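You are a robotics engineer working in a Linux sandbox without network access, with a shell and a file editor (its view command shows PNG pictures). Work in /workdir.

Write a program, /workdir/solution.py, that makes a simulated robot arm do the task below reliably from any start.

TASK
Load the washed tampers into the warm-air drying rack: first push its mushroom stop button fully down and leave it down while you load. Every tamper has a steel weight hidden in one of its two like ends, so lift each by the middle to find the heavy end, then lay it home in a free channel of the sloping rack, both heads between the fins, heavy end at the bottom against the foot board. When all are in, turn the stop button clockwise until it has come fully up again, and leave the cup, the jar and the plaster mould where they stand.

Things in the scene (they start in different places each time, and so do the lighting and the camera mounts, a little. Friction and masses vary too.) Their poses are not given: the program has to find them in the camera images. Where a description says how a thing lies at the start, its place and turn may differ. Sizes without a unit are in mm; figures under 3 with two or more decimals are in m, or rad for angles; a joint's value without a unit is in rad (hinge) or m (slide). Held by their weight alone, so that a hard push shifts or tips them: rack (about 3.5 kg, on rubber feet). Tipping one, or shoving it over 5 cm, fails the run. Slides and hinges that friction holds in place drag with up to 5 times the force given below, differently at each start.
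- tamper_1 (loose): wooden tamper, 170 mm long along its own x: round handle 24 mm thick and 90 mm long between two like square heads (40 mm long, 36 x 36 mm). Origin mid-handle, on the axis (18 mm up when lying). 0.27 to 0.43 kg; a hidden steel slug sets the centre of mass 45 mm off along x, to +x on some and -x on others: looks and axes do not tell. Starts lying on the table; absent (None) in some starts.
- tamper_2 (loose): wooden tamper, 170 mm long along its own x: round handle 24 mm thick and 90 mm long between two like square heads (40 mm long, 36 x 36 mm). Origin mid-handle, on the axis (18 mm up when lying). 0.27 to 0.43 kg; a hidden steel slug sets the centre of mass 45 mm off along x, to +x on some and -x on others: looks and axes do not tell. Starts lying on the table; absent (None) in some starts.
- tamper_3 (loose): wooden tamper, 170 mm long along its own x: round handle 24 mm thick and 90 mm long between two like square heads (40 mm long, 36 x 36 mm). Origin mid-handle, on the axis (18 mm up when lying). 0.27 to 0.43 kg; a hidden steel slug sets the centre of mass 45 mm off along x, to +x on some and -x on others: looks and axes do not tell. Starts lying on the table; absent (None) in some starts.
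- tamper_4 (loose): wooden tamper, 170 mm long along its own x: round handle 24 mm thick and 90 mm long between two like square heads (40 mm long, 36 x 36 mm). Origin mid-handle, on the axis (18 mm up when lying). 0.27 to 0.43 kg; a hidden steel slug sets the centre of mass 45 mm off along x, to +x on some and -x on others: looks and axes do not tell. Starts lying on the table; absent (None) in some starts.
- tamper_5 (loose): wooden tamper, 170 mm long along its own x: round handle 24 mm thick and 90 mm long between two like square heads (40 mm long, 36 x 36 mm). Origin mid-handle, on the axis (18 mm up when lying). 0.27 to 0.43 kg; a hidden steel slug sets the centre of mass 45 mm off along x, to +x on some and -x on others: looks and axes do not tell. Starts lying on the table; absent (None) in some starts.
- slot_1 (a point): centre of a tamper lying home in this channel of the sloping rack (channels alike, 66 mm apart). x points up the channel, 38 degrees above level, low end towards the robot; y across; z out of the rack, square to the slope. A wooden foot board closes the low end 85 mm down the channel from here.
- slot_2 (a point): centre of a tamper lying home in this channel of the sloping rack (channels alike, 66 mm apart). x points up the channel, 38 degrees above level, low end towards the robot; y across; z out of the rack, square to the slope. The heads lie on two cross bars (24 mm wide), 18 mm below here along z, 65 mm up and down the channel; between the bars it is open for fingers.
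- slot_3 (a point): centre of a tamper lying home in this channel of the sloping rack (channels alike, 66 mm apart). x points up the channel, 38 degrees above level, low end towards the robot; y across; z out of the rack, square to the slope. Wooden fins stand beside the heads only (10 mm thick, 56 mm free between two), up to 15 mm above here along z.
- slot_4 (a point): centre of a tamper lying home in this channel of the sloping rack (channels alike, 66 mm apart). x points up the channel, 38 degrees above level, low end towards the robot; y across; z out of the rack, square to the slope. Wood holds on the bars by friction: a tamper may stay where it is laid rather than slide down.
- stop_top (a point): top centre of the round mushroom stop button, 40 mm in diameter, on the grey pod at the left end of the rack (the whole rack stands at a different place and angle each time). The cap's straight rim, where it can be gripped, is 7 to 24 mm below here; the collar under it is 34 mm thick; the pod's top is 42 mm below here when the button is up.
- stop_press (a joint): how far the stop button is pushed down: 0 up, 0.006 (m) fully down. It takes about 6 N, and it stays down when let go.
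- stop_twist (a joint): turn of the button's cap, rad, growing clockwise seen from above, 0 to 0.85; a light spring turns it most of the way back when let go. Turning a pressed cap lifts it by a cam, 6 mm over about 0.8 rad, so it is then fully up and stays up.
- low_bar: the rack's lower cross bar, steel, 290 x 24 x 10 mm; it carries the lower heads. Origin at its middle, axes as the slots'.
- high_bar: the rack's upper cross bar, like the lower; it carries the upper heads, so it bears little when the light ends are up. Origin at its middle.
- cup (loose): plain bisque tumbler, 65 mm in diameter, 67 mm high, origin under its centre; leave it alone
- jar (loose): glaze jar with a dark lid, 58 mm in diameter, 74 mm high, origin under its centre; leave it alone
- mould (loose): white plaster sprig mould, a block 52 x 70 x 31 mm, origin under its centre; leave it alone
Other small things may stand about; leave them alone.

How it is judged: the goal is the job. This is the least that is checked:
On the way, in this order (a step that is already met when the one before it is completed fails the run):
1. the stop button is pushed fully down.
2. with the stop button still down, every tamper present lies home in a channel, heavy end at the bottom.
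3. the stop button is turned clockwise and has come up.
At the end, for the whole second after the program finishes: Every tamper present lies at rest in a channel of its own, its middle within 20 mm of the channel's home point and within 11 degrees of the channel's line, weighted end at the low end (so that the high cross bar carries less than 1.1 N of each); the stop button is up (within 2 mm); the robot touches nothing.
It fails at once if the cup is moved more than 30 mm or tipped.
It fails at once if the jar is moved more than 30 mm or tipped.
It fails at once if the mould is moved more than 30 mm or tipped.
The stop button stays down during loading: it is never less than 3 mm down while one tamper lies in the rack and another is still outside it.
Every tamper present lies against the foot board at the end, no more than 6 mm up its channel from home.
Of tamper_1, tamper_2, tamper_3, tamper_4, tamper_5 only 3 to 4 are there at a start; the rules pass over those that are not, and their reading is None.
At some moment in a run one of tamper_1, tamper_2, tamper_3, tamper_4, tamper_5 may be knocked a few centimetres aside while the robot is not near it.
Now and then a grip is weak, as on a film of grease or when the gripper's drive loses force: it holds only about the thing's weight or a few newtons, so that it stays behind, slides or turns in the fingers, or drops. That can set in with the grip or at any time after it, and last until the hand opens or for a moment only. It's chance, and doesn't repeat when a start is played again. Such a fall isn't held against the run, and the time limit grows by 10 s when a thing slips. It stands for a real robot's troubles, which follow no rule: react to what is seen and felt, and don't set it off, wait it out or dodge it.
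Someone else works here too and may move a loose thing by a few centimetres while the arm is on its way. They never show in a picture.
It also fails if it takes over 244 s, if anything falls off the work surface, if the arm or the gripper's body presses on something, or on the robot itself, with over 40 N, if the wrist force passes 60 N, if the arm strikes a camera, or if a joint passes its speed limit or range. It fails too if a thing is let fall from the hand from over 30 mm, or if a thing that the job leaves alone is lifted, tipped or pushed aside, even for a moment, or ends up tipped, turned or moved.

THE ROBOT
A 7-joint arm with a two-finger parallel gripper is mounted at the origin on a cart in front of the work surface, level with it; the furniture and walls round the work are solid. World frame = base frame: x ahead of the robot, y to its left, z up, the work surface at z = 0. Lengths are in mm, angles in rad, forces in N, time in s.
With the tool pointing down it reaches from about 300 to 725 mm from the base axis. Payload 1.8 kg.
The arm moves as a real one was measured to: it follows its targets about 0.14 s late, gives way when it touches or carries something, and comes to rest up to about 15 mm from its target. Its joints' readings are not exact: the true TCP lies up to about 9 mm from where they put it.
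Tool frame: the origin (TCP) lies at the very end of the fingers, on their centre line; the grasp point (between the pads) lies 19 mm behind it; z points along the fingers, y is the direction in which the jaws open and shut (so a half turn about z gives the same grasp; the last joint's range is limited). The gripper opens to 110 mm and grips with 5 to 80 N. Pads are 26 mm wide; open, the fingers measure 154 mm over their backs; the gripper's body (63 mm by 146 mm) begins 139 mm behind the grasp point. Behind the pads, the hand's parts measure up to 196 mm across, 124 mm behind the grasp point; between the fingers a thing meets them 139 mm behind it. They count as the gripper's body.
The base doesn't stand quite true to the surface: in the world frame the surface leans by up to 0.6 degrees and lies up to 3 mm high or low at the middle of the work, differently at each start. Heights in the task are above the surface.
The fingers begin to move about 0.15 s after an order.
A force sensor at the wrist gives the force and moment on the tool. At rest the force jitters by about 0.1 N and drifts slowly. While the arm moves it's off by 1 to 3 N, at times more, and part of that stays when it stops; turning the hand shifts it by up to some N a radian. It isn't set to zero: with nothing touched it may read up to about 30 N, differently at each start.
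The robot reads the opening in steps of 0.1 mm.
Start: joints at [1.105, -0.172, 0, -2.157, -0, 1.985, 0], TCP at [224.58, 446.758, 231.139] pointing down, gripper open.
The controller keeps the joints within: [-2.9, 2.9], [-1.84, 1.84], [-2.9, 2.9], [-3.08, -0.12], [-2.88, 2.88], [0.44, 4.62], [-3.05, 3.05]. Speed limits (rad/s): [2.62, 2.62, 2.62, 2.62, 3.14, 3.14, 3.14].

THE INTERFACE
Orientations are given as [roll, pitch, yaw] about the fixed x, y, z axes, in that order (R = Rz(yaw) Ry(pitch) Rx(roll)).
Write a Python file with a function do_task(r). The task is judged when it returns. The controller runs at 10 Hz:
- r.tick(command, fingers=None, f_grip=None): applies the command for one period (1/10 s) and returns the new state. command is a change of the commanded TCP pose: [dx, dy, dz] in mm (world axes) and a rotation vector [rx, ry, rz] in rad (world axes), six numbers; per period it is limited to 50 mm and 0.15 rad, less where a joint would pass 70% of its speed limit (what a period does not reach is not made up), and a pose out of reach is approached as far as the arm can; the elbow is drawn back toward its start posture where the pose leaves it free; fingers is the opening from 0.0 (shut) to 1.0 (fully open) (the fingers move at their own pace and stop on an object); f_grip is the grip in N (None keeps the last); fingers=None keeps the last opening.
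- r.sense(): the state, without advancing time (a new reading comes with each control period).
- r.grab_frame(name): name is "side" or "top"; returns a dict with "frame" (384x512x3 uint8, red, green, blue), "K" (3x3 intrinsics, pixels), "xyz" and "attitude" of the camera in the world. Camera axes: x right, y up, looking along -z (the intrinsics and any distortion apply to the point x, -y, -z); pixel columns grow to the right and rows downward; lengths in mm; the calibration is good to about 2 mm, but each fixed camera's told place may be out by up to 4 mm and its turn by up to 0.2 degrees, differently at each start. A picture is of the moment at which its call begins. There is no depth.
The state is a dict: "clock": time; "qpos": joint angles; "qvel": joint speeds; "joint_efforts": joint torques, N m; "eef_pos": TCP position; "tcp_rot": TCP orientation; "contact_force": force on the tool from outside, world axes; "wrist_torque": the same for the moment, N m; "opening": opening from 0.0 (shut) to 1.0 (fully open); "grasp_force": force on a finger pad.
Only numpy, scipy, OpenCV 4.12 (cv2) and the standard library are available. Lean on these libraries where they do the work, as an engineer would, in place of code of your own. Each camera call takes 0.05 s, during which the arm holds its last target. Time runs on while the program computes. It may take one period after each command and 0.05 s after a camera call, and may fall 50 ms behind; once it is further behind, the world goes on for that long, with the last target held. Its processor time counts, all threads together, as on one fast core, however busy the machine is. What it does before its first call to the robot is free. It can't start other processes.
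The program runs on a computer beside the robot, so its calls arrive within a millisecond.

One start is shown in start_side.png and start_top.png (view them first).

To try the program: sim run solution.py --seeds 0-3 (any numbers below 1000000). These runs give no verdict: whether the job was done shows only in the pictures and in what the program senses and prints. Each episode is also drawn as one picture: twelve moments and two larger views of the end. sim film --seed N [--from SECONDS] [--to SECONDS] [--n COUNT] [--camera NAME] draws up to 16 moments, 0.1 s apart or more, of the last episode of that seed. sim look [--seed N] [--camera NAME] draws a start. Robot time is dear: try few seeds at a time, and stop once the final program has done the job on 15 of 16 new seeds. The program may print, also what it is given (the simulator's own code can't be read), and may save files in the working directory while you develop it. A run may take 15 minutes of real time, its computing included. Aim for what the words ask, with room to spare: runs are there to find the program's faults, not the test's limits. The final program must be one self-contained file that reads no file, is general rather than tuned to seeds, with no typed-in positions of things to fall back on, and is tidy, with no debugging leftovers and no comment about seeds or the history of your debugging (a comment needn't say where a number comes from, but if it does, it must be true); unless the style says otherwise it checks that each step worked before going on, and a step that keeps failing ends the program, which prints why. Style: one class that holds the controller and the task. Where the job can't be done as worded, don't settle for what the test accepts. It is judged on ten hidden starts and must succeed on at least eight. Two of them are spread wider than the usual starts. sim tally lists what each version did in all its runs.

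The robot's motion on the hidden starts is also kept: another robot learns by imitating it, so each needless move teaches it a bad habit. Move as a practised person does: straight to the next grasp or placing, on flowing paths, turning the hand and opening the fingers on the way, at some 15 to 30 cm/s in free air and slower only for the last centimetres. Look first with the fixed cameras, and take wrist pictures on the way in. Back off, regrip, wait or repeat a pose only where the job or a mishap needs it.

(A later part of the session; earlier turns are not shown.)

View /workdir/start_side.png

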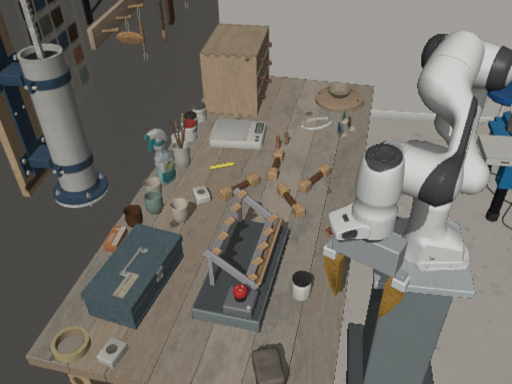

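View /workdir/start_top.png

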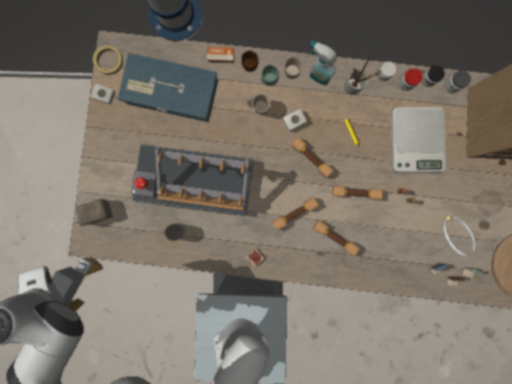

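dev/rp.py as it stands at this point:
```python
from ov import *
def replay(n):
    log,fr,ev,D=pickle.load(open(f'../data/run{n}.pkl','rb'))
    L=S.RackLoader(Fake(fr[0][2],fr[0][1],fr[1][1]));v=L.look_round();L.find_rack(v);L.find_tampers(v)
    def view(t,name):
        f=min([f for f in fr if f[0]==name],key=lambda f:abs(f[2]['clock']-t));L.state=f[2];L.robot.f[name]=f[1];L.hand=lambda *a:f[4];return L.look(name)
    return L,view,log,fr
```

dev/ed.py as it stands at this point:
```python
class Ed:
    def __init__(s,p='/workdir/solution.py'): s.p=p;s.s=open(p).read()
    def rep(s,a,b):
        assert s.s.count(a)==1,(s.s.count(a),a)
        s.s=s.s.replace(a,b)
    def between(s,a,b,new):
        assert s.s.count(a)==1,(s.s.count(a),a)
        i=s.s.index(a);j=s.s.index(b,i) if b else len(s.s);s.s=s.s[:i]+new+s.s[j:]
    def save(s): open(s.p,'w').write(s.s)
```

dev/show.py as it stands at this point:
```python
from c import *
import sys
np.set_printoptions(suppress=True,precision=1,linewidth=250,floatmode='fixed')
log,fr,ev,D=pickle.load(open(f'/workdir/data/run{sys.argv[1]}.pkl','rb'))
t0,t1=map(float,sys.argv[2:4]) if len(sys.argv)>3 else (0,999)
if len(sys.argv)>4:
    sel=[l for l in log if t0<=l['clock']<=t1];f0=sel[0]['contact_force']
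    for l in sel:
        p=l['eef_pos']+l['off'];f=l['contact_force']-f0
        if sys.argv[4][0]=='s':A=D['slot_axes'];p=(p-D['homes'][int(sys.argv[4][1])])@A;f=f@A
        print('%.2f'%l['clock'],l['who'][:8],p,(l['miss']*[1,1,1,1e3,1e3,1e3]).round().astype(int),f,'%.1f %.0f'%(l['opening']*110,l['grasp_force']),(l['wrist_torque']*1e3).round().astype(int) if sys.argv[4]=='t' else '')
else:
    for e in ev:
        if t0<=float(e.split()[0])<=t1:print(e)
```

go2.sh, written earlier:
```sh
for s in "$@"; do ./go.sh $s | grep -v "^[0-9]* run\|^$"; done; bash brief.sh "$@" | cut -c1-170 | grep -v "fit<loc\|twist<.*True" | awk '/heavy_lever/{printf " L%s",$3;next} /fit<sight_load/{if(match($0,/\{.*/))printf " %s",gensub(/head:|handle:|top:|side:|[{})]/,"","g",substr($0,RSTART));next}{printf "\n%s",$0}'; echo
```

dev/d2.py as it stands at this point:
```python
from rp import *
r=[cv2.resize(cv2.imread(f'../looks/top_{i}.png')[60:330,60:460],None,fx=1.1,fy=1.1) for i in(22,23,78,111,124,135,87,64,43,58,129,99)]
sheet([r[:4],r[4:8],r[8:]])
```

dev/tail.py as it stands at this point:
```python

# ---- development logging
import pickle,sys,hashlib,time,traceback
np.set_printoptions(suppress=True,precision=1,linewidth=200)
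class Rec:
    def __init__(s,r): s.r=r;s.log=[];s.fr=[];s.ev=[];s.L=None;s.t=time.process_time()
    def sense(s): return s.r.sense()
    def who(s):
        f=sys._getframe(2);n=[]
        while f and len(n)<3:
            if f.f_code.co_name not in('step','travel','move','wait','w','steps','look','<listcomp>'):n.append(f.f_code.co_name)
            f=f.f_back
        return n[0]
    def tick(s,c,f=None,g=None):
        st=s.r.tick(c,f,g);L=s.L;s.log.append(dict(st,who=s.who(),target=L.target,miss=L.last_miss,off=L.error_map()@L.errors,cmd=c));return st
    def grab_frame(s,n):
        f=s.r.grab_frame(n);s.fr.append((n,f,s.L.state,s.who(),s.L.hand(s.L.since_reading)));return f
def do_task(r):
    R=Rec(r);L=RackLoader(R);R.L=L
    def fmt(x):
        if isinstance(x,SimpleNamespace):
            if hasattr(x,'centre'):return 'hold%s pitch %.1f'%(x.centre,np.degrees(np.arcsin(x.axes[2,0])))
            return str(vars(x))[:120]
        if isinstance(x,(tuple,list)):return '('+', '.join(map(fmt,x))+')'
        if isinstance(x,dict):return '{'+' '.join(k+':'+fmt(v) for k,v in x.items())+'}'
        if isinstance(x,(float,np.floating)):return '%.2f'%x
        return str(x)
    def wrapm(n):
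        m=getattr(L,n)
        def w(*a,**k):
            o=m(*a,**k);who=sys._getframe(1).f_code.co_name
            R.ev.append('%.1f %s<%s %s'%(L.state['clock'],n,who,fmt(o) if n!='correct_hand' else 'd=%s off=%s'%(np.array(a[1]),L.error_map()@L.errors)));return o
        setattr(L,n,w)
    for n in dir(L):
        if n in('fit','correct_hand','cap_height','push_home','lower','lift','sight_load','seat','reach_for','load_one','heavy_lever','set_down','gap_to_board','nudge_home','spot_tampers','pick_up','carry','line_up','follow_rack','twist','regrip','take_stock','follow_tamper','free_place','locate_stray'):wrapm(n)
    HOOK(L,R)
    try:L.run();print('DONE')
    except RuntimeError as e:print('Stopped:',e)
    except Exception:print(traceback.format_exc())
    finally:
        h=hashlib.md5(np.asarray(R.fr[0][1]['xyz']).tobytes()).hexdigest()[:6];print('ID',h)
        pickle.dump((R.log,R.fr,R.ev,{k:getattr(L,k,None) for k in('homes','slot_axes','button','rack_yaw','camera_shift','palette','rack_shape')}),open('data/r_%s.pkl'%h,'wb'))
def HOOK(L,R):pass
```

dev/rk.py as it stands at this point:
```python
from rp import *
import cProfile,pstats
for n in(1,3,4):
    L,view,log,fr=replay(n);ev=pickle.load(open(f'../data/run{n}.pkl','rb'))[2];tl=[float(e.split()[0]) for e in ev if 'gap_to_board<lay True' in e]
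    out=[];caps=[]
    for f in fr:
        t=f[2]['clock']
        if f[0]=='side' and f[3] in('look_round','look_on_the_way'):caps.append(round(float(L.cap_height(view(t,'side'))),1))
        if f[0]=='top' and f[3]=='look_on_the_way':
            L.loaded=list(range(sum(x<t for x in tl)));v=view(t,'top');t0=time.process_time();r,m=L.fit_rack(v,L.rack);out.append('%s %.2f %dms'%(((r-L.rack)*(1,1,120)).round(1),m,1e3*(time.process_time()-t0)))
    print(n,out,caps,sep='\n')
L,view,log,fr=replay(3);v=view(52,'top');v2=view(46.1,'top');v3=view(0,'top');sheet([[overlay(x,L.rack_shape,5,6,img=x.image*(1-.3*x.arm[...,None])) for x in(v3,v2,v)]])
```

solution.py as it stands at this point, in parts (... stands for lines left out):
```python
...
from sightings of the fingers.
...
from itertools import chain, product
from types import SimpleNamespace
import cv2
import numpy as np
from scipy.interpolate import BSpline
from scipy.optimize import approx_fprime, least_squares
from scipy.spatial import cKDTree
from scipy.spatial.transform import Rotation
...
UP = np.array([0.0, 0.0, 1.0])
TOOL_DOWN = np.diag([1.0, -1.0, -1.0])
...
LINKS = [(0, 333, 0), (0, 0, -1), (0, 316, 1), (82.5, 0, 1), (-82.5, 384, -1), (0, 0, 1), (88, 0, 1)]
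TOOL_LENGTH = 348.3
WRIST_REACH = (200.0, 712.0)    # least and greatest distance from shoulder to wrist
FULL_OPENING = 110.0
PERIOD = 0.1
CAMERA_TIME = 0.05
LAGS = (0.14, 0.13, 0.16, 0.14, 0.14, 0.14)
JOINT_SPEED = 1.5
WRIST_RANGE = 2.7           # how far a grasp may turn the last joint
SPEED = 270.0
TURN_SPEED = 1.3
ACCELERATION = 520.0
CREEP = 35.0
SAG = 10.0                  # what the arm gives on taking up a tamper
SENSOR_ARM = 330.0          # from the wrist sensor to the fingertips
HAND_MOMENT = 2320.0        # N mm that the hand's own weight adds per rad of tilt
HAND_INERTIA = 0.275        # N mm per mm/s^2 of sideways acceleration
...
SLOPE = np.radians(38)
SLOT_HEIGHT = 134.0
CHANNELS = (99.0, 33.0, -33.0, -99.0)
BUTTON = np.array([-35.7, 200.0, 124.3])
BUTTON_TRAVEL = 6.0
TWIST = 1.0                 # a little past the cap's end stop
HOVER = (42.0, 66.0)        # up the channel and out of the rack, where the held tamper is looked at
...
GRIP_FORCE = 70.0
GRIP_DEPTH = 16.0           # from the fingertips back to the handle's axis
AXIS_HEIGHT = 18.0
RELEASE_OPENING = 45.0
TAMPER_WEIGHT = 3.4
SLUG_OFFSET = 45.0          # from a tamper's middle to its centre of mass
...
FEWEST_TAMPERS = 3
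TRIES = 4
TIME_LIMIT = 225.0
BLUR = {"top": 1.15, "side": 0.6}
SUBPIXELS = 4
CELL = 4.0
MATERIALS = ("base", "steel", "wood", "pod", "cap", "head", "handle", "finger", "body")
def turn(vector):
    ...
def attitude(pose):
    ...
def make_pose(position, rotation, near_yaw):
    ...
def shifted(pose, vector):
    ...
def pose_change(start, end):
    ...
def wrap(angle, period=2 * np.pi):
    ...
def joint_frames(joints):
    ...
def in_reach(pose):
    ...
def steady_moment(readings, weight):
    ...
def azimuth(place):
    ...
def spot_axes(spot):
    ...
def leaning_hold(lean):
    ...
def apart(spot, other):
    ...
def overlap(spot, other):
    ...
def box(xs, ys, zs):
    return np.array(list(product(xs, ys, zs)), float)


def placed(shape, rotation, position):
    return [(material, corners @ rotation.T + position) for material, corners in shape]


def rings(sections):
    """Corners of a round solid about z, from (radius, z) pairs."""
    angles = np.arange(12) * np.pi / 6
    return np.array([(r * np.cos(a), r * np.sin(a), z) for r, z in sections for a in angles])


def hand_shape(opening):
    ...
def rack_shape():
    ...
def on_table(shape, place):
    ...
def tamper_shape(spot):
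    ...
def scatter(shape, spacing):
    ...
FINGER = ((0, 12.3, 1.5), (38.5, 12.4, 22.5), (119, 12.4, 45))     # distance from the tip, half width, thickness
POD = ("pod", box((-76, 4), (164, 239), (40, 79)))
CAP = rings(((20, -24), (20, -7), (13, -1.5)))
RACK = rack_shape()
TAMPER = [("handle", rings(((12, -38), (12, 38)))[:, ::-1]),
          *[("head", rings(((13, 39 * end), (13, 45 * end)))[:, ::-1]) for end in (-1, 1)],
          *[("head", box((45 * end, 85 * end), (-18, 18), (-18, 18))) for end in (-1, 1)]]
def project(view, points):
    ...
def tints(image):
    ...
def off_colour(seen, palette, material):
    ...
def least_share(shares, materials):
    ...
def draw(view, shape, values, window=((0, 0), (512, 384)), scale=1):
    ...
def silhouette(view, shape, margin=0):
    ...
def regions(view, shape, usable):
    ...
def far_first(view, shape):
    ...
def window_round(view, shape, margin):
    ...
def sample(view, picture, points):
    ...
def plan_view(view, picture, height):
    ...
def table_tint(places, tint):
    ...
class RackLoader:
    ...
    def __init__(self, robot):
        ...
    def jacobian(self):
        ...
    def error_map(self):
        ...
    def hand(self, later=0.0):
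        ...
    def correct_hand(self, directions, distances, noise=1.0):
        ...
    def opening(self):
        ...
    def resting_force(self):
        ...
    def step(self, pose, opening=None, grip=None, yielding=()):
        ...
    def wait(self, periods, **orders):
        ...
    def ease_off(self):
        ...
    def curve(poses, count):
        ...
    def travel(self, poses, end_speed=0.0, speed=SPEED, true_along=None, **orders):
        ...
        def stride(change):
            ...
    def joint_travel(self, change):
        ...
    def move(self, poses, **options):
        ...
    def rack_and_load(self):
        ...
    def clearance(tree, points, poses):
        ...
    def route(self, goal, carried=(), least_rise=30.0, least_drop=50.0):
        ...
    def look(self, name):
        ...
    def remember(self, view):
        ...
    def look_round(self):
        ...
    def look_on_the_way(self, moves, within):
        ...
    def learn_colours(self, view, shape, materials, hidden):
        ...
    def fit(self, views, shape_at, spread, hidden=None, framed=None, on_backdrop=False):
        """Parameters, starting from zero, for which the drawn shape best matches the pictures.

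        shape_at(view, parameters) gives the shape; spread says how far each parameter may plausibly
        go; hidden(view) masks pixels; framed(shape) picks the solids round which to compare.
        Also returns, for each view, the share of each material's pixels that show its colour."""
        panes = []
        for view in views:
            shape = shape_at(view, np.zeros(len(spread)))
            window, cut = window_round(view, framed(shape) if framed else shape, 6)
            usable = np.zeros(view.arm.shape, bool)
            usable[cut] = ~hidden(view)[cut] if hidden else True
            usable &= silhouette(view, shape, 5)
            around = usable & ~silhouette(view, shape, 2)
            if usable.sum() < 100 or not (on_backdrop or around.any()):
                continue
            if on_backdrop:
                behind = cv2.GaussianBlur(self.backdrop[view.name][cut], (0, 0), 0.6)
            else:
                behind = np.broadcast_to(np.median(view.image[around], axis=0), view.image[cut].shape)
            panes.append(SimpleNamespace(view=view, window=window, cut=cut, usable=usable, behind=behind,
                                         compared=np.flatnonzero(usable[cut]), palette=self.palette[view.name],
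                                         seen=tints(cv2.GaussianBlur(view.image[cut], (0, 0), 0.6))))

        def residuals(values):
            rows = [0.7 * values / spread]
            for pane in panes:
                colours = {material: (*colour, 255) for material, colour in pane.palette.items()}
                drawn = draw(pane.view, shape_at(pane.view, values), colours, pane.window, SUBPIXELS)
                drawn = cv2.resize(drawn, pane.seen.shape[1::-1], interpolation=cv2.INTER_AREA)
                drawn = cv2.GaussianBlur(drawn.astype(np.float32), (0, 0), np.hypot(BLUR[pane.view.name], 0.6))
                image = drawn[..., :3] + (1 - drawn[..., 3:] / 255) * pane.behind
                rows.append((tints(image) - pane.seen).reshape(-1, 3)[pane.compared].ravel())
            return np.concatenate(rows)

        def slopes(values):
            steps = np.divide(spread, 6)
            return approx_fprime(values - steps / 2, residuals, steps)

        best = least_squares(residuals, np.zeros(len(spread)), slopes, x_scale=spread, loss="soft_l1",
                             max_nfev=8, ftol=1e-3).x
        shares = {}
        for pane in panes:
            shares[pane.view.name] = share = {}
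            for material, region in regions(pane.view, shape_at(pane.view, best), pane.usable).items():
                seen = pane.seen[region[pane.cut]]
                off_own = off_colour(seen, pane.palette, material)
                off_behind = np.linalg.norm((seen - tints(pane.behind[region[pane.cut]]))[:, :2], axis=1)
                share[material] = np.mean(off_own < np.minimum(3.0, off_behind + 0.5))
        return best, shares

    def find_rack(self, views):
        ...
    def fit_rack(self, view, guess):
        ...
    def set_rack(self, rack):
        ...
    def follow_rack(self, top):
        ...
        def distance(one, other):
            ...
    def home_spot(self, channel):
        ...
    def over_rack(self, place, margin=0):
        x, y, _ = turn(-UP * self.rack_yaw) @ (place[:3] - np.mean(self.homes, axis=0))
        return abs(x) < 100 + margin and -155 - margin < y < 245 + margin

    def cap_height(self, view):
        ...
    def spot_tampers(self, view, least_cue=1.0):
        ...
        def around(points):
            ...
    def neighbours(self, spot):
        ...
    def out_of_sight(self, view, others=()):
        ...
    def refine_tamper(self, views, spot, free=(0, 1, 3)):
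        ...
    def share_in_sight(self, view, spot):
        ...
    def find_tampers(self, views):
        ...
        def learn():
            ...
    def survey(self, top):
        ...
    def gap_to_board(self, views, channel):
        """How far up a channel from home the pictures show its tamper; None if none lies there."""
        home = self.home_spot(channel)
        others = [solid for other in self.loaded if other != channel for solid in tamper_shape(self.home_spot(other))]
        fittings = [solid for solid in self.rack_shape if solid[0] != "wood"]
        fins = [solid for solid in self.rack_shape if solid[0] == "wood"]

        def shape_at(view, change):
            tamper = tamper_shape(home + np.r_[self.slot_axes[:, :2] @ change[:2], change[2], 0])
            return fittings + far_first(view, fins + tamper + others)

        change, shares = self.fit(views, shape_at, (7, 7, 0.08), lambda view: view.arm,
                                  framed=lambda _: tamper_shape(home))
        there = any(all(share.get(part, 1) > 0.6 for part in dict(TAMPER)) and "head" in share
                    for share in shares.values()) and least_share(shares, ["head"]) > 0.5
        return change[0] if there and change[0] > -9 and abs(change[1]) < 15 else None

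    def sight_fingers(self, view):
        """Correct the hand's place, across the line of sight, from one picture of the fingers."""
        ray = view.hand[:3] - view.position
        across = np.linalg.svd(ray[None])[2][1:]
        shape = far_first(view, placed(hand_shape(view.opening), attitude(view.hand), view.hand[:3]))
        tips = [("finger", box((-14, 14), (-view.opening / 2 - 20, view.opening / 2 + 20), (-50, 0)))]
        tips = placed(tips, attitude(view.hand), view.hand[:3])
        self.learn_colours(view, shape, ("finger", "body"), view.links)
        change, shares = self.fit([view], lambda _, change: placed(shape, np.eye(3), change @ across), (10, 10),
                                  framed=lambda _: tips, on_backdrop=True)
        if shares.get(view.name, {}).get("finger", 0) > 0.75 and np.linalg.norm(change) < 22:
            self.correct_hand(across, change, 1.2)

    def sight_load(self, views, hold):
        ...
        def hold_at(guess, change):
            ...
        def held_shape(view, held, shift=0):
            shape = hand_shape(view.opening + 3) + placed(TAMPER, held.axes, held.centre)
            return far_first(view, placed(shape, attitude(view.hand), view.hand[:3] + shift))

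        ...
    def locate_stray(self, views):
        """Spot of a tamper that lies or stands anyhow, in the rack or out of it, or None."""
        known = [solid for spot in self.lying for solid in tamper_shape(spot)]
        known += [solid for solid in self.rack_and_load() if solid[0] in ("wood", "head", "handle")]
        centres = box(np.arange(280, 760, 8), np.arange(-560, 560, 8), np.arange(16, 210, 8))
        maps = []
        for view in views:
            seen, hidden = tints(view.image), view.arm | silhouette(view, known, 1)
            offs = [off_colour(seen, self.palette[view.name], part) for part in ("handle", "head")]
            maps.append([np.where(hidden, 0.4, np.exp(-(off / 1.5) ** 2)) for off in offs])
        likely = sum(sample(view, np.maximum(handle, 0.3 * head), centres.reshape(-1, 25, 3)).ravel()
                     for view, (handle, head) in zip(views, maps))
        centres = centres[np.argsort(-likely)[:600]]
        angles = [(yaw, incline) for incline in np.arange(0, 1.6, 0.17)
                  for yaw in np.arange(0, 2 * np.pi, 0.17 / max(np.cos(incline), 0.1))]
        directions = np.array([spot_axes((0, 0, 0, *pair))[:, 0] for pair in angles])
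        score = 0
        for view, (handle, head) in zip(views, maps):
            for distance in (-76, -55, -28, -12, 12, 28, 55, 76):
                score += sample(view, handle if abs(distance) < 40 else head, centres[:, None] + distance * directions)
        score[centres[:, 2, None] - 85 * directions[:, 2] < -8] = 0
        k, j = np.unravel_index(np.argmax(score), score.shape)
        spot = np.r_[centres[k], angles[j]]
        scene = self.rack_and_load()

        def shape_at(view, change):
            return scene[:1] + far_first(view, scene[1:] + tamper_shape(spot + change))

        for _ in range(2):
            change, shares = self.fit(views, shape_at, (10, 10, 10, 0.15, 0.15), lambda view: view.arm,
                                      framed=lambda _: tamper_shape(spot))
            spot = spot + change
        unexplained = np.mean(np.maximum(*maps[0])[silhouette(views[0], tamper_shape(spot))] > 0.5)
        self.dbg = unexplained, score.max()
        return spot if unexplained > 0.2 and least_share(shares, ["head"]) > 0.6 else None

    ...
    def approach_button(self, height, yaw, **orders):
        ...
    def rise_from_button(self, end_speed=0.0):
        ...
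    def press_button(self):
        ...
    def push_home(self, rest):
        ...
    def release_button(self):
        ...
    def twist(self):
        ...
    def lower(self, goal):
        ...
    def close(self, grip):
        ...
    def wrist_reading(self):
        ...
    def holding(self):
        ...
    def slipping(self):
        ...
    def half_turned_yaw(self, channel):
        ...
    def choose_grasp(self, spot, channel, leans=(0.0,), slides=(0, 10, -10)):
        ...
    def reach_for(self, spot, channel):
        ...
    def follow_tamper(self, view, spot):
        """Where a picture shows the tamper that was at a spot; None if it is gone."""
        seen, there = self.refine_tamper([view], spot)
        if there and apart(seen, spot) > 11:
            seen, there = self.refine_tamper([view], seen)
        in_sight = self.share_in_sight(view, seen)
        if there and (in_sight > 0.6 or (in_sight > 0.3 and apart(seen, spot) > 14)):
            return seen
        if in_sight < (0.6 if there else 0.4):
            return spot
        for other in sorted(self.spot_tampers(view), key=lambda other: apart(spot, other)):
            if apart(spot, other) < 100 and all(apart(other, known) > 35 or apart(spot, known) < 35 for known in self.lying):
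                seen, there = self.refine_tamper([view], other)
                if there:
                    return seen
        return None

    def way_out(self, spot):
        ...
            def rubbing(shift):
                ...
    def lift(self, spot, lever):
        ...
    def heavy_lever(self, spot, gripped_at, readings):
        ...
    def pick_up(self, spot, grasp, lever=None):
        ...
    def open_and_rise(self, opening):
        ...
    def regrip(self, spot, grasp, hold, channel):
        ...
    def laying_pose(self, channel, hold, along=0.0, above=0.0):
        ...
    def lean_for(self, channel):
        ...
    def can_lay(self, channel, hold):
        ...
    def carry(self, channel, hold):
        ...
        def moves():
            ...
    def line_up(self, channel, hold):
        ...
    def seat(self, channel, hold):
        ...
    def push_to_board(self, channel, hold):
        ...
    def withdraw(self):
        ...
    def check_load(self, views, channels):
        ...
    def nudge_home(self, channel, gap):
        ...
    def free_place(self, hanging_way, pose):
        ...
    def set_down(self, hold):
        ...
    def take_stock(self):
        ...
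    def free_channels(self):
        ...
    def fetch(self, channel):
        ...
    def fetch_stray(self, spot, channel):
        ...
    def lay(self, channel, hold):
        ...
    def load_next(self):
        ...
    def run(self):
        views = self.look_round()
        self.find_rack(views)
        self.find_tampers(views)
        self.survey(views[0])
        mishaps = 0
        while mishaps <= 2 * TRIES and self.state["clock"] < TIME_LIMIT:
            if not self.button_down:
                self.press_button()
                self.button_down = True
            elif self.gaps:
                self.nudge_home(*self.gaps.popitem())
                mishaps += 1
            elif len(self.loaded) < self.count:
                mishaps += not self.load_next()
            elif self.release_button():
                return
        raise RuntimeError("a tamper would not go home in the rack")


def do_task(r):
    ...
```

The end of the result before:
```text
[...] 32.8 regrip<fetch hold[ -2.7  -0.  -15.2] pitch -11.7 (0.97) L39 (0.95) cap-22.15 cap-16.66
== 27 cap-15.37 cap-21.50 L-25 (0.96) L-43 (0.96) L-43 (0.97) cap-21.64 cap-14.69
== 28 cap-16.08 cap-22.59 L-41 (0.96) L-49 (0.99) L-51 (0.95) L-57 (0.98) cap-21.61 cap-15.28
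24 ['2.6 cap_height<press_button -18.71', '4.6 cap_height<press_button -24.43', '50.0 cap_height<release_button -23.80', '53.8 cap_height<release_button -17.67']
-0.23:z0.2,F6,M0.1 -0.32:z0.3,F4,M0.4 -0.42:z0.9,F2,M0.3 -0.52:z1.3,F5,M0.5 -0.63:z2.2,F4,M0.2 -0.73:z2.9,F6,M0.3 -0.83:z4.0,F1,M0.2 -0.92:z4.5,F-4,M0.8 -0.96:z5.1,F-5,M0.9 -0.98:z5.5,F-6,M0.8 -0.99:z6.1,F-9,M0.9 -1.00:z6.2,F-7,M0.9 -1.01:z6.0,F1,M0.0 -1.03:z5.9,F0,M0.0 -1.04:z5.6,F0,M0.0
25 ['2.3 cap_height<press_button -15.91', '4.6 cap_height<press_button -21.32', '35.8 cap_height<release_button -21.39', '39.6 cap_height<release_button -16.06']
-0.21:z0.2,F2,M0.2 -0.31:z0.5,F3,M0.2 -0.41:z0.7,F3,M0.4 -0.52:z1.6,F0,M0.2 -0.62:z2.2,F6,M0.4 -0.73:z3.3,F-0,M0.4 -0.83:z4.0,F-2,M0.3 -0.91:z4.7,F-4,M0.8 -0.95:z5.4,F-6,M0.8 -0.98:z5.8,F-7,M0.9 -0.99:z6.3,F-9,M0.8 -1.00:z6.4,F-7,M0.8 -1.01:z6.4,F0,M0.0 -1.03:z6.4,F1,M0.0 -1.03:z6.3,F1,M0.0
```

```bash
cd /workdir/dev;export OMP_NUM_THREADS=1 OPENBLAS_NUM_THREADS=1; cat > d10.py <<'E'
from rp import *
np.set_printoptions(precision=0)
A=[]
for n in(5,6,7,9,10,11,12,20,23,24,25,26,27,28,78,87,99,111,135):
    log,fr,ev,D=pickle.load(open(f'../data/run{n}.pkl','rb'));L=S.RackLoader(Fake(log[0],None,None));T=np.array([l['clock'] for l in log])
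    def rd(k):
        L.state=log[k];L.target=log[k]['target'];return L.wrist_reading()
    def each(rs,w):
        t,m,a,s=map(np.array,zip(*rs));acc=np.gradient(s,t,axis=0)
        return (m-np.cross((S.HAND_MOMENT+330*w)*S.UP+(.275+330*w/9810)*acc,a))[1:-1]
    for x in ev:
        if 'lower<pick_up True' in x:j=np.argmin(abs(T-float(x.split()[0])))
        if 'heavy_lever' in x:
            k=np.argmin(abs(T-float(x.split()[0])));lev=float(x.split()[2])
            j0=j
            while log[j0-1]['who']=='lower':j0-=1
            if k-j>14:continue
            ks=[i for i in range(j+2,k+1) if log[i]['eef_pos'][2]>log[j+2]['eef_pos'][2]+4]
            L.state=log[k];y=S.attitude(L.hand())[:,1]
            e=each([rd(i) for i in range(j0-1,j+1)],0)@y/3.4;f=each([rd(i) for i in ks],3.4)@y/3.4
            ref=np.median(e);sg=np.sign(np.median(f)-ref);e=(e-ref)*sg;f=(f-ref)*sg
            A.append([abs(lev),np.median(f),f.mean(),f.mean()-e.mean(),f.mean()-e[-5:].mean(),f.mean()-np.median(e[-5:]),f.mean()-e[:-2].mean()])
            if not 36<abs(lev)<60:print(n,'%.0f'%lev,e,f,'lean %.2f'%np.linalg.norm(L.hand()[3:5]))
np.set_printoptions(precision=1);A=np.array(A);print(len(A),A.mean(0),A.std(0),A.min(0),A.max(0),sep='\n')
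E
python3 d10.py
```

```text
9 -61 [ 2.  1. -1. -2.  1. -1.  0.] [52. 60. 65.] lean 0.02
11 -26 [ 0. -1.  1.  1. -1. -1.  0.] [-0. 42. 44.] lean 0.01
23 62 [-0.  2. -2. -1.  1.  0.] [69. 64. 61.] lean 0.01
27 -25 [-1.  2. -2. -1.  1.  2.] [-11.  29.  66.] lean 0.01
63
[47.7 47.8 47.6 47.7 47.6 47.5 47.8]
[7.5 6.9 7.4 7.4 7.3 7.3 7.5]
[25.  29.5 28.2 28.1 27.9 27.6 28.6]
[61.9 63.7 64.7 64.7 64.7 64.7 64.9]
```

```bash
cd /workdir/dev;export OMP_NUM_THREADS=1 OPENBLAS_NUM_THREADS=1; python3 - <<'E'
from ed import Ed
e=Ed()
e.rep("        self.dbg = unexplained, score.max()\n","")
e.save()
E
sed -i '/ls=L.locate_stray/,$d' hook_drop.py
awk 'length>120{print FILENAME":"FNR": "length": "$0}' ../solution.py; python3 -m pyflakes ../solution.py 2>&1 | head; python3 - <<'E'
import re
s=open('../solution.py').read()
for n in set(re.findall(r'def (\w+)|^([A-Z_]+) =|self\.(\w+) =',s,re.M)):
    n=''.join(n)
    if len(re.findall(r'\b'+n+r'\b',s))<2:print('unused',n)
from rp import *
d=load(1);R=[]
for i in range(20,140):
    f=dict(d['top'][0],frame=cv2.imread(f'../looks/top_{i}.png')[...,::-1].copy(),xyz=np.array([477,-58,1437.]),attitude=np.array([.045,0,-1.585]))
    L=S.RackLoader(Fake(d['s'],f,None));v=L.remember(L.look('top'));L.find_rack([v,v]);ly=L.spot_tampers(v)
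    r=[np.hypot(*s[:2]) for s in ly]
    R.append((i,np.hypot(*L.button[:2]),np.hypot(*L.homes[3][:2]),L.rack_yaw-S.azimuth(L.homes[1]),max(r),min(r),min(S.apart(a,b) for a in ly for b in ly if a is not b),min(S.apart(a,L.homes[3]) for a in ly),len(ly)))
R=np.array(R)
for c,nm in enumerate('button ch3 relyaw rmax rmin pair torack'.split(),1):
    o=np.argsort(R[:,c]);print(nm,[(int(R[k,0]),round(float(R[k,c]),2),int(R[k,-1])) for k in np.r_[o[:3],o[-3:]]])
E
```

```text
../solution.py:506: 121:         view.arm = view.links | silhouette(view, placed(hand_shape(view.opening), attitude(view.hand), view.hand[:3]), 4)
../solution.py:599: 121:                 wood, grey = [sample(top, warmth, points @ turn(UP * yaw).T + origin).mean() for points in (board, base)]
../solution.py:686: 121:         """Rough spots of the tampers on the table, clearest first: a red-brown bar between two pale, yellowish heads."""
../solution.py:769: 122:         fits = [self.refine_tamper([top], spot) for spot in seen if not any(overlap(spot, other) for other in self.lying)]
../solution.py:992: 122:         return self.state["clock"], 1000 * self.state["wrist_torque"], axis, motion[:3] - 200 * np.cross(motion[3:], axis)
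../solution.py:1079: 125:             if apart(spot, other) < 100 and all(apart(other, known) > 35 or apart(spot, known) < 35 for known in self.lying):
../solution.py:1090: 129:             points = np.vstack([points, scatter(placed(hand_shape(self.opening()), attitude(self.target), self.target[:3]), 16)])
../solution.py:1095: 126:                 return np.sum(tree.query(points + path[:, None], distance_upper_bound=6)[0] < 6) + 0.3 * np.linalg.norm(shift)
../solution.py:1099: 121:             return min([np.zeros(3)] + [shift for shift in shifts if in_reach(shifted(self.target, shift))], key=rubbing)
../solution.py:1301: 121:         """A pose moved to a free place, near where the tampers first lay, for one whose lower end points a given way."""
unused do_task
unused __init__
button [(26, 477.51, 4), (115, 492.55, 3), (44, 503.39, 3), (28, 721.32, 4), (108, 723.47, 4), (23, 738.59, 4)]
ch3 [(62, 451.36, 3), (80, 458.25, 4), (85, 459.7, 4), (43, 639.08, 3), (82, 640.51, 3), (135, 646.28, 3)]
relyaw [(23, -0.63, 4), (89, -0.58, 3), (139, -0.57, 3), (99, -0.03, 3), (97, -0.02, 3), (44, -0.01, 3)]
rmax [(126, 530.19, 3), (70, 555.02, 4), (39, 559.16, 3), (127, 721.34, 4), (46, 723.69, 4), (102, 723.75, 3)]
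rmin [(58, 398.28, 3), (42, 403.23, 4), (121, 405.74, 4), (44, 606.23, 3), (38, 629.54, 3), (104, 635.75, 3)]
pair [(26, 73.76, 4), (126, 84.38, 3), (60, 91.21, 4), (97, 220.87, 3), (138, 226.91, 3), (135, 229.96, 3)]
torack [(132, 117.44, 3), (30, 132.83, 3), (134, 138.1, 4), (53, 362.76, 4), (75, 366.08, 3), (116, 392.62, 3)]
```

```bash
cd /workdir/dev;export OMP_NUM_THREADS=1 OPENBLAS_NUM_THREADS=1; python3 - <<'E'
from ed import Ed
e=Ed()
e.rep('''        view.arm = view.links | silhouette(view, placed(hand_shape(view.opening), attitude(view.hand), view.hand[:3]), 4)''','''        view.arm = view.links | silhouette(view, held_at(hand_shape(view.opening), view.hand), 4)''')
e.rep("placed(hand_shape(view.opening), attitude(view.hand), view.hand[:3])","held_at(hand_shape(view.opening), view.hand)")
e.rep("placed(tips, attitude(view.hand), view.hand[:3])","held_at(tips, view.hand)")
e.rep("placed(shape, attitude(view.hand), view.hand[:3] + shift)","held_at(shape, shifted(view.hand, shift))")
e.rep("placed(hand_shape(self.opening()), attitude(self.target), self.target[:3])","held_at(hand_shape(self.opening()), self.target)")
e.rep('''def rings(''','''def held_at(shape, pose):
    return placed(shape, attitude(pose), pose[:3])


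def rings(''')
e.rep('''wood, grey = [sample(top, warmth, points @ turn(UP * yaw).T + origin).mean() for points in (board, base)]''','''wood, grey = [sample(top, warmth, part @ turn(UP * yaw).T + origin).mean() for part in (board, base)]''')
e.rep("clearest first: a red-brown bar between two pale, yellowish heads.","clearest first: a brown bar between two yellowish heads.")
e.rep('''        fits = [self.refine_tamper([top], spot) for spot in seen if not any(overlap(spot, other) for other in self.lying)]
''','''        new = [spot for spot in seen if not any(overlap(spot, other) for other in self.lying)]
        fits = [self.refine_tamper([top], spot) for spot in new]
''')
e.rep('''        return self.state["clock"], 1000 * self.state["wrist_torque"], axis, motion[:3] - 200 * np.cross(motion[3:], axis)''','''        speed = motion[:3] - 200 * np.cross(motion[3:], axis)
        return self.state["clock"], 1000 * self.state["wrist_torque"], axis, speed''')
e.rep('''        for other in sorted(self.spot_tampers(view), key=lambda other: apart(spot, other)):
            if apart(spot, other) < 100 and all(apart(other, known) > 35 or apart(spot, known) < 35 for known in self.lying):''','''        rest = [known for known in self.lying if apart(spot, known) > 35]
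        for other in sorted(self.spot_tampers(view), key=lambda other: apart(spot, other)):
            if apart(spot, other) < 100 and not any(overlap(other, known) for known in rest):''')
e.rep('''                return np.sum(tree.query(points + path[:, None], distance_upper_bound=6)[0] < 6) + 0.3 * np.linalg.norm(shift)''','''                gaps = tree.query(points + path[:, None], distance_upper_bound=6)[0]
                return np.count_nonzero(gaps < 6) + 0.3 * np.linalg.norm(shift)''')
e.rep('''            return min([np.zeros(3)] + [shift for shift in shifts if in_reach(shifted(self.target, shift))], key=rubbing)''','''            shifts = [shift for shift in shifts if in_reach(shifted(self.target, shift))]
            return min([np.zeros(3), *shifts], key=rubbing)''')
e.rep("A pose moved to a free place, near where the tampers first lay, for one whose lower end points a given way.","A pose moved to a free place near where the tampers first lay; the held one's lower end points the given way.".replace("the held one's lower end points the given way","hanging_way is that of the lower end"))
e.rep('''            elif self.release_button():
                return
''','''            elif self.release_button():
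                print(f"Done: {self.count} tampers are home and the stop button is up")
                return
''')
e.save()
E
awk 'length>120{print FNR": "length}' ../solution.py; sed -i "s/;print('DONE')//" tail.py; bash go2.sh 62 85 102 132 126 115
```

```text
seed 62: ran (41.44 s, 0.34 s of it while the program computed) {'wrist_N': 27.92, 'joint_speed': 0.53}; upsets: ['tamper_1 was moved 25 mm at 6.3 s'] Done: 3 tampers are home and the stop button is up pics/film_76_62.png
seed 85: ran (138.48 s, 5.83 s of it while the program computed) {'wrist_N': 35.97, 'joint_speed': 0.71} Stopped: a tamper would not go home in the rack pics/film_77_85.png
seed 102: ran (42.81 s, 0.51 s of it while the program computed) {'wrist_N': 20.7, 'joint_speed': 0.65}; upsets: ['rack was moved 26 mm at 2.5 s', 'tamper_4 knocked at 9.4 s'] Done: 3 tampers are home and the stop button is up pics/film_78_102.png
seed 132: ran (38.31 s, 0.31 s of it while the program computed) {'wrist_N': 24.69, 'joint_speed': 0.43} Done: 3 tampers are home and the stop button is up pics/film_79_132.png
seed 126: ran (43.14 s, 0.84 s of it while the program computed) {'wrist_N': 29.91, 'joint_speed': 0.49}; upsets: ['rack was moved 18 mm at 5.4 s', 'tamper_3 knocked at 20.5 s'] Done: 3 tampers are home and the stop button is up pics/film_80_126.png
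seed 115: ran (43.22 s, 0.32 s of it while the program computed) {'wrist_N': 31.11, 'joint_speed': 0.47}; upsets: ['tamper_1 knocked at 29.6 s'] Done: 3 tampers are home and the stop button is up pics/film_81_115.png

== 62 cap-16.70 cap-22.57 L54 (0.95) L-52 (0.93) L-38 (0.93) cap-21.51 cap-17.12
== 85 cap-16.30 cap-22.46 L50 (0.98) L-42 (0.98)
20.5 seat<lay False (1.00)
20.8 sight_load<line_up hold[ -5.4   0.  -15.9] pitch -7.6 (0.99)
21.4 sight_load<line_up hold[ -2.   0. -17.] pitch -7.8
21.4 line_up<lay hold[ -2.   0. -17.] pitch -7.8 L40 (0.98) L-59 (0.95) cap-22.39 cap-17.48 cap-16.73 cap-21.85
53.5 locate_stray<take_stock None
55.9 locate_stray<take_stock [461.6  37.9 137.6   6.3   0.7]
55.9 take_stock<load_next [461.6  37.9 137.6   6.3   0.7]
60.0 free_place<set_down [ 415.4 -192.8    1.4    0.     0.    -0. ]
65.0 set_down<load_next True L-59 (0.96) cap-22.15 cap-17.30 cap-16.22 cap-21.53
83.4 locate_stray<take_stock [463.8  40.8  79.3   6.3   0.6]
83.4 take_stock<load_next [463.8  40.8  79.3   6.3   0.6]
86.2 lower<pick_up False
86.2 pick_up<fetch_stray None
88.0 locate_stray<take_stock [464.7  40.9  78.6  -0.    0.6]
88.0 take_stock<load_next [464.7  40.9  78.6  -0.    0.6]
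90.8 lower<pick_up False
90.8 pick_up<fetch_stray None
92.9 locate_stray<take_stock [463.6  41.1  73.4  -0.    0.6]
92.9 take_stock<load_next [463.6  41.1  73.4  -0.    0.6]
95.3 lower<pick_up False
95.3 pick_up<fetch_stray None
97.3 locate_stray<take_stock [463.2  42.   69.6   0.    0.6]
97.3 take_stock<load_next [463.2  42.   69.6   0.    0.6]
100.1 lower<pick_up False
100.1 pick_up<fetch_stray None
102.1 locate_stray<take_stock [463.5  40.9  69.9  -0.    0.6]
102.1 take_stock<load_next [463.5  40.9  69.9  -0.    0.6]
104.8 lower<pick_up False
104.8 pick_up<fetch_stray None
106.7 locate_stray<take_stock [463.7  40.2  68.5   0.    0.6]
106.7 take_stock<load_next [463.7  40.2  68.5   0.    0.6]
109.6 lower<pick_up False
109.6 pick_up<fetch_stray None
111.7 locate_stray<take_stock None
113.9 locate_stray<take_stock None
116.1 locate_stray<take_stock [463.2  33.3 138.5  -0.    0.7]
116.1 take_stock<load_next [463.2  33.3 138.5  -0.    0.7]
120.7 free_place<set_down [ 455.4 -232.8    1.4    0.     0.    -0. ]
125.8 set_down<load_next True
127.9 locate_stray<take_stock [461.6 111.2 138.8  -0.    0.7]
127.9 take_stock<load_next [461.6 111.2 138.8  -0.    0.7]
132.4 free_place<set_down [ 505.5 -338.7    1.4    0.     0.    -0. ]
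137.2 set_down<load_next True
== 102 cap-15.80
4.3 push_home<press_button False
5.1 follow_rack<look_on_the_way 25.67 cap-21.72 L-46 (0.96) L43 (0.96) L44 (0.97) cap-21.38 cap-16.21
== 132 cap-15.89 cap-21.64 L-44 (0.97) L47 (0.97) L-54 (0.95) cap-21.63 cap-15.76
== 126 cap-17.19 cap-23.12 L48
10.1 follow_rack<look_on_the_way 16.53 (0.91) (0.90)
10.7 sight_load<line_up hold[  3.    0.  -16.6] pitch -1.2 (0.79)
11.3 sight_load<line_up hold[  1.9   0.  -16. ] pitch -0.9
11.3 line_up<carry hold[  1.9   0.  -16. ] pitch -0.9 L-55 (0.81) L45 (0.94) cap-24.27 cap-19.13
== 115 cap-16.47 cap-22.73 L-47 (0.83) L-36 (0.91) L-43 (0.86) cap-22.90 cap-17.50
```

```bash
cd /workdir/dev;export OMP_NUM_THREADS=1 OPENBLAS_NUM_THREADS=1; python3 show.py 85 40 82 | grep "gap_to" | cut -c1-200; python3 show.py 102 2 5.5 | cut -c1-140; cat > d2.py <<'E'
from rp import *
L,view,log,fr=replay(85);ev=pickle.load(open(f'../data/run85.pkl','rb'))[2]
ts=sorted({float(e.split()[0]) for e in ev if 'gap_to_board<' in e and 44<float(e.split()[0])<52});print(ts)
r=[]
sh=[x for c in range(4) for x in S.tamper_shape(L.home_spot(c))]
for t in ts[-2:]:
  for c in('top','side'):
    v=view(t,c);im=v.image.copy();im[v.arm]*=(1,1,1.6);r.append(overlay(v,sh,5,14,img=im))
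sheet([r[:2],r[2:]])
E
python3 d2.py
```

View /tmp/a.png

```text
41.6 fit<gap_to_board ([-1.4  0.6 -0. ], {side:{base:0.98 steel:1.00 wood:0.88 head:0.99 handle:1.00}})
41.6 gap_to_board<check_load -1.40
44.1 fit<gap_to_board ([-2.6  3.  -0. ], {top:{base:1.00 steel:1.00 wood:0.88 head:0.94 handle:1.00} side:{base:1.00 steel:1.00 cap:0.00 wood:0.56 head:1.00}})
44.1 gap_to_board<check_load -2.55
44.1 fit<gap_to_board ([-3.1  0.1 -0. ], {top:{base:1.00 steel:1.00 wood:0.87 head:0.95 handle:1.00} side:{base:1.00 steel:0.99 wood:0.62 head:0.98 handle:1.00}})
44.1 gap_to_board<check_load -3.13
44.1 fit<gap_to_board ([-1.9 -3.7 -0. ], {side:{base:1.00 wood:0.77 head:0.99}})
44.1 gap_to_board<check_load -1.89
44.1 fit<gap_to_board ([0. 0. 0.], {side:{base:1.00 head:0.99}})
44.1 gap_to_board<check_load 0.00
47.0 fit<gap_to_board ([-3.3  3.   0. ], {top:{base:1.00 steel:1.00 pod:1.00 wood:0.88 head:0.96 handle:1.00} side:{base:1.00 steel:0.99 cap:0.17 wood:0.52 head:1.00}})
47.0 gap_to_board<check_load -3.30
47.0 fit<gap_to_board ([-3.1 -0.1  0. ], {top:{base:1.00 steel:1.00 wood:0.87 head:0.96 handle:1.00} side:{base:1.00 steel:0.99 wood:0.42 head:0.99}})
47.0 gap_to_board<check_load -3.12
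47.0 fit<gap_to_board ([0. 0. 0.], {side:{base:1.00 wood:0.52 head:0.98}})
47.0 gap_to_board<check_load 0.00
47.0 fit<gap_to_board ([0. 0. 0.], {side:{base:1.00 wood:0.57}})
47.0 gap_to_board<check_load None
71.6 fit<gap_to_board ([-0.9 -0.2 -0. ], {side:{base:0.99 steel:1.00 wood:0.87 head:1.00 handle:1.00}})
71.6 gap_to_board<check_load -0.87
74.2 fit<gap_to_board ([-3.1  3.4 -0. ], {top:{base:1.00 steel:1.00 wood:0.87 head:0.95 handle:0.99} side:{base:1.00 steel:1.00 cap:0.00 wood:0.55 head:0.99}})
74.2 gap_to_board<check_load -3.15
74.2 fit<gap_to_board ([-2.9 -0.   0. ], {top:{base:1.00 steel:1.00 wood:0.87 head:0.96 handle:1.00} side:{base:1.00 steel:0.99 wood:0.62 head:0.98}})
74.2 gap_to_board<check_load -2.88
74.2 fit<gap_to_board ([-1.6 -6.1  0. ], {side:{base:1.00 wood:0.77 head:0.99}})
74.2 gap_to_board<check_load -1.56
74.2 fit<gap_to_board ([0. 0. 0.], {side:{base:1.00 head:0.99}})
74.2 gap_to_board<check_load 0.00
77.1 fit<gap_to_board ([-2.9  2.9  0. ], {top:{base:1.00 steel:1.00 pod:1.00 wood:0.88 head:0.96 handle:1.00} side:{base:1.00 steel:0.99 cap:0.00 wood:0.55 head:0.99}})
77.1 gap_to_board<check_load -2.86
77.1 fit<gap_to_board ([-3.2 -0.2  0. ], {top:{base:1.00 steel:1.00 wood:0.87 head:0.95 handle:1.00} side:{base:1.00 steel:0.99 wood:0.50 head:1.00}})
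77.1 gap_to_board<check_load -3.22
77.1 fit<gap_to_board ([0. 0. 0.], {})
77.1 gap_to_board<check_load None
77.1 fit<gap_to_board ([0. 0. 0.], {side:{base:1.00 wood:0.63}})
77.1 gap_to_board<check_load None
2.1 fit<fit_rack ([-0.2  0.1  0. ], {top:{base:1.00 steel:0.94 wood:0.90 pod:1.00 cap:0.72}})
2.1 follow_rack<look_on_the_way 0.00
2.5 fit<sight_fingers ([-1.  1.], {side:{finger:1.00 body:0.85}})
2.5 correct_hand<sight_fingers d=[-1.  1.] off=[ 0.1 -1.1  0.8]
2.5 fit<fit_rack ([ 0.3 -0.1 -0. ], {top:{base:1.00 steel:0.95 wood:0.90 pod:1.00}})
2.5 follow_rack<approach_button 0.00
2.5 cap_height<press_button -15.80
4.3 push_home<press_button False
5.1 fit<fit_rack ([-23.2   8.3  -0. ], {top:{base:1.00 steel:0.95 wood:0.88 pod:1.00 cap:0.53}})
5.1 fit<fit_rack ([-1.1  0.   0. ], {top:{base:1.00 steel:0.95 wood:0.91 pod:1.00 cap:0.53}})
5.1 follow_rack<look_on_the_way 25.67
5.1 cap_height<press_button -21.72
[44.1, 47.0]
```

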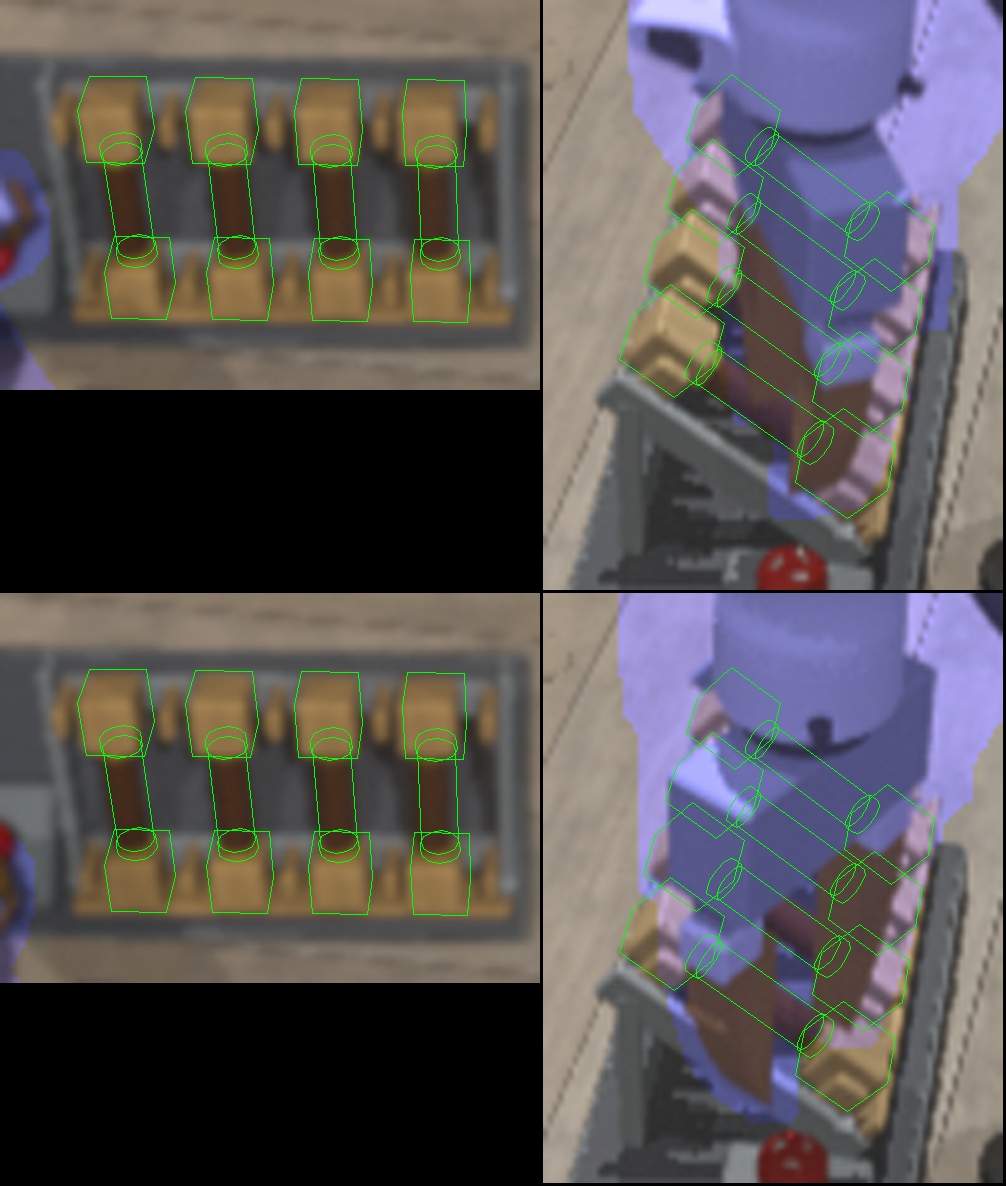

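```bash
cd /workdir/dev;export OMP_NUM_THREADS=1 OPENBLAS_NUM_THREADS=1; python3 - <<'E'
from ed import Ed
e=Ed()
e.rep('''            if usable.sum() < 100 or not (on_backdrop or around.any()):''','''            if usable.sum() < 100:''')
e.rep('''                behind = np.broadcast_to(np.median(view.image[around], axis=0), view.image[cut].shape)''','''                plain = np.median(view.image[around], axis=0) if around.any() else self.palette[view.name]["base"]
                behind = np.broadcast_to(np.float32(plain), view.image[cut].shape)''')
e.rep('''"""How far up a channel from home the pictures show its tamper; None if none lies there."""''','''"""How far up a channel from home the pictures show its tamper; None if they show that none lies there."""''')
e.between('''        there = any(all(share.get(part, 1) > 0.6''','''        return change[0] if there''','''        there = least_share(shares, dict(TAMPER)) > 0.5
''')
e.rep('''        score[centres[:, 2, None] - 85 * directions[:, 2] < -8] = 0
''','''        low_ends = centres[:, None] - 85 * directions
        score[low_ends[..., 2] < 40 * self.over_rack(low_ends, -10) - 8] = 0
''')
e.rep('''        x, y, _ = turn(-UP * self.rack_yaw) @ (place[:3] - np.mean(self.homes, axis=0))
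        return abs(x) < 100 + margin and -155 - margin < y < 245 + margin''','''        x, y, _ = np.moveaxis((place[..., :3] - np.mean(self.homes, axis=0)) @ turn(UP * self.rack_yaw), -1, 0)
        return (abs(x) < 100 + margin) & (abs(y - 45) < 200 + margin)''')
e.save()
E
cat > d11.py <<'E'
from rp import *
def F(sh):return ' '.join(k[0]+':'+'/'.join('%.2f'%v.get(p,-1) for p in('head','handle')) for k,v in sh.items())
G=[];lo=[]
for n in(85,62,20,23,24,25,26,27,28,78,87,99,111,135,102,132,126,115):
    L,view,log,fr=replay(n);_,_,ev,D=pickle.load(open(f'../data/run{n}.pkl','rb'))
    L.set_rack(np.r_[np.mean(D['homes'],0)[:2],D['rack_yaw']])
    fit=L.fit;last=[]
    def f(*a,**k):o=fit(*a,**k);last.append(o);return o
    L.fit=f
    ts=sorted({float(e.split()[0]) for e in ev if 'gap_to_board<' in e})[:L.count+2];o=[]
    for k,t in enumerate(ts):
        vs=[view(t,'top'),view(t,'side')];L.loaded=list(range(min(k+1,L.count)))
        for c in([k] if k<L.count else L.loaded):
            g=L.gap_to_board(vs,c);G.append(np.nan if g is None else g);sh=S.least_share(last[-1][1],['head','handle']);lo.append(sh)
            if g is None or g>1 or sh<.8:print(n,t,c,g,F(last[-1][1]))
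        c=len(L.loaded)
        if c<4:
            L.loaded.append(c);g=L.gap_to_board(vs,c)
            if g is not None:print('  FALSE POSITIVE',n,t,c,g,F(last[-1][1]))
print(len(G),np.percentile(G,[0,10,50,90,100]),np.percentile(lo,[0,10,50]))
L,view,log,fr=replay(85);L.lying=[];L.loaded=[0,1,2]
for t in(53.5,83.4,92.9):print(L.locate_stray([view(t,'top'),view(t,'side')]))
E
python3 d11.py
```

```text
111 24.6 1 -2.2352061754368457 t:0.95/-1.00 s:0.97/0.78
111 52.3 1 -3.58659777601954 t:0.98/1.00 s:0.73/0.72
135 37.5 2 -4.00830792913089 t:0.94/0.78 s:0.93/0.88
135 40.2 1 -2.629088959085862 t:0.91/0.78 s:0.98/1.00
135 40.2 2 -3.6803886601314715 t:0.95/0.77 s:0.96/0.86
115 41.7 2 -3.2696223436264638 t:0.94/0.94 s:0.93/0.71
183 [-5.95 -3.94 -2.87 -1.55 -0.29] [0.71 0.88 0.95]
[461.31  37.94 136.35  -0.01   0.65]
[461.83  36.64 136.7   -0.     0.67]
[461.59  36.53 136.07  -0.01   0.67]
```

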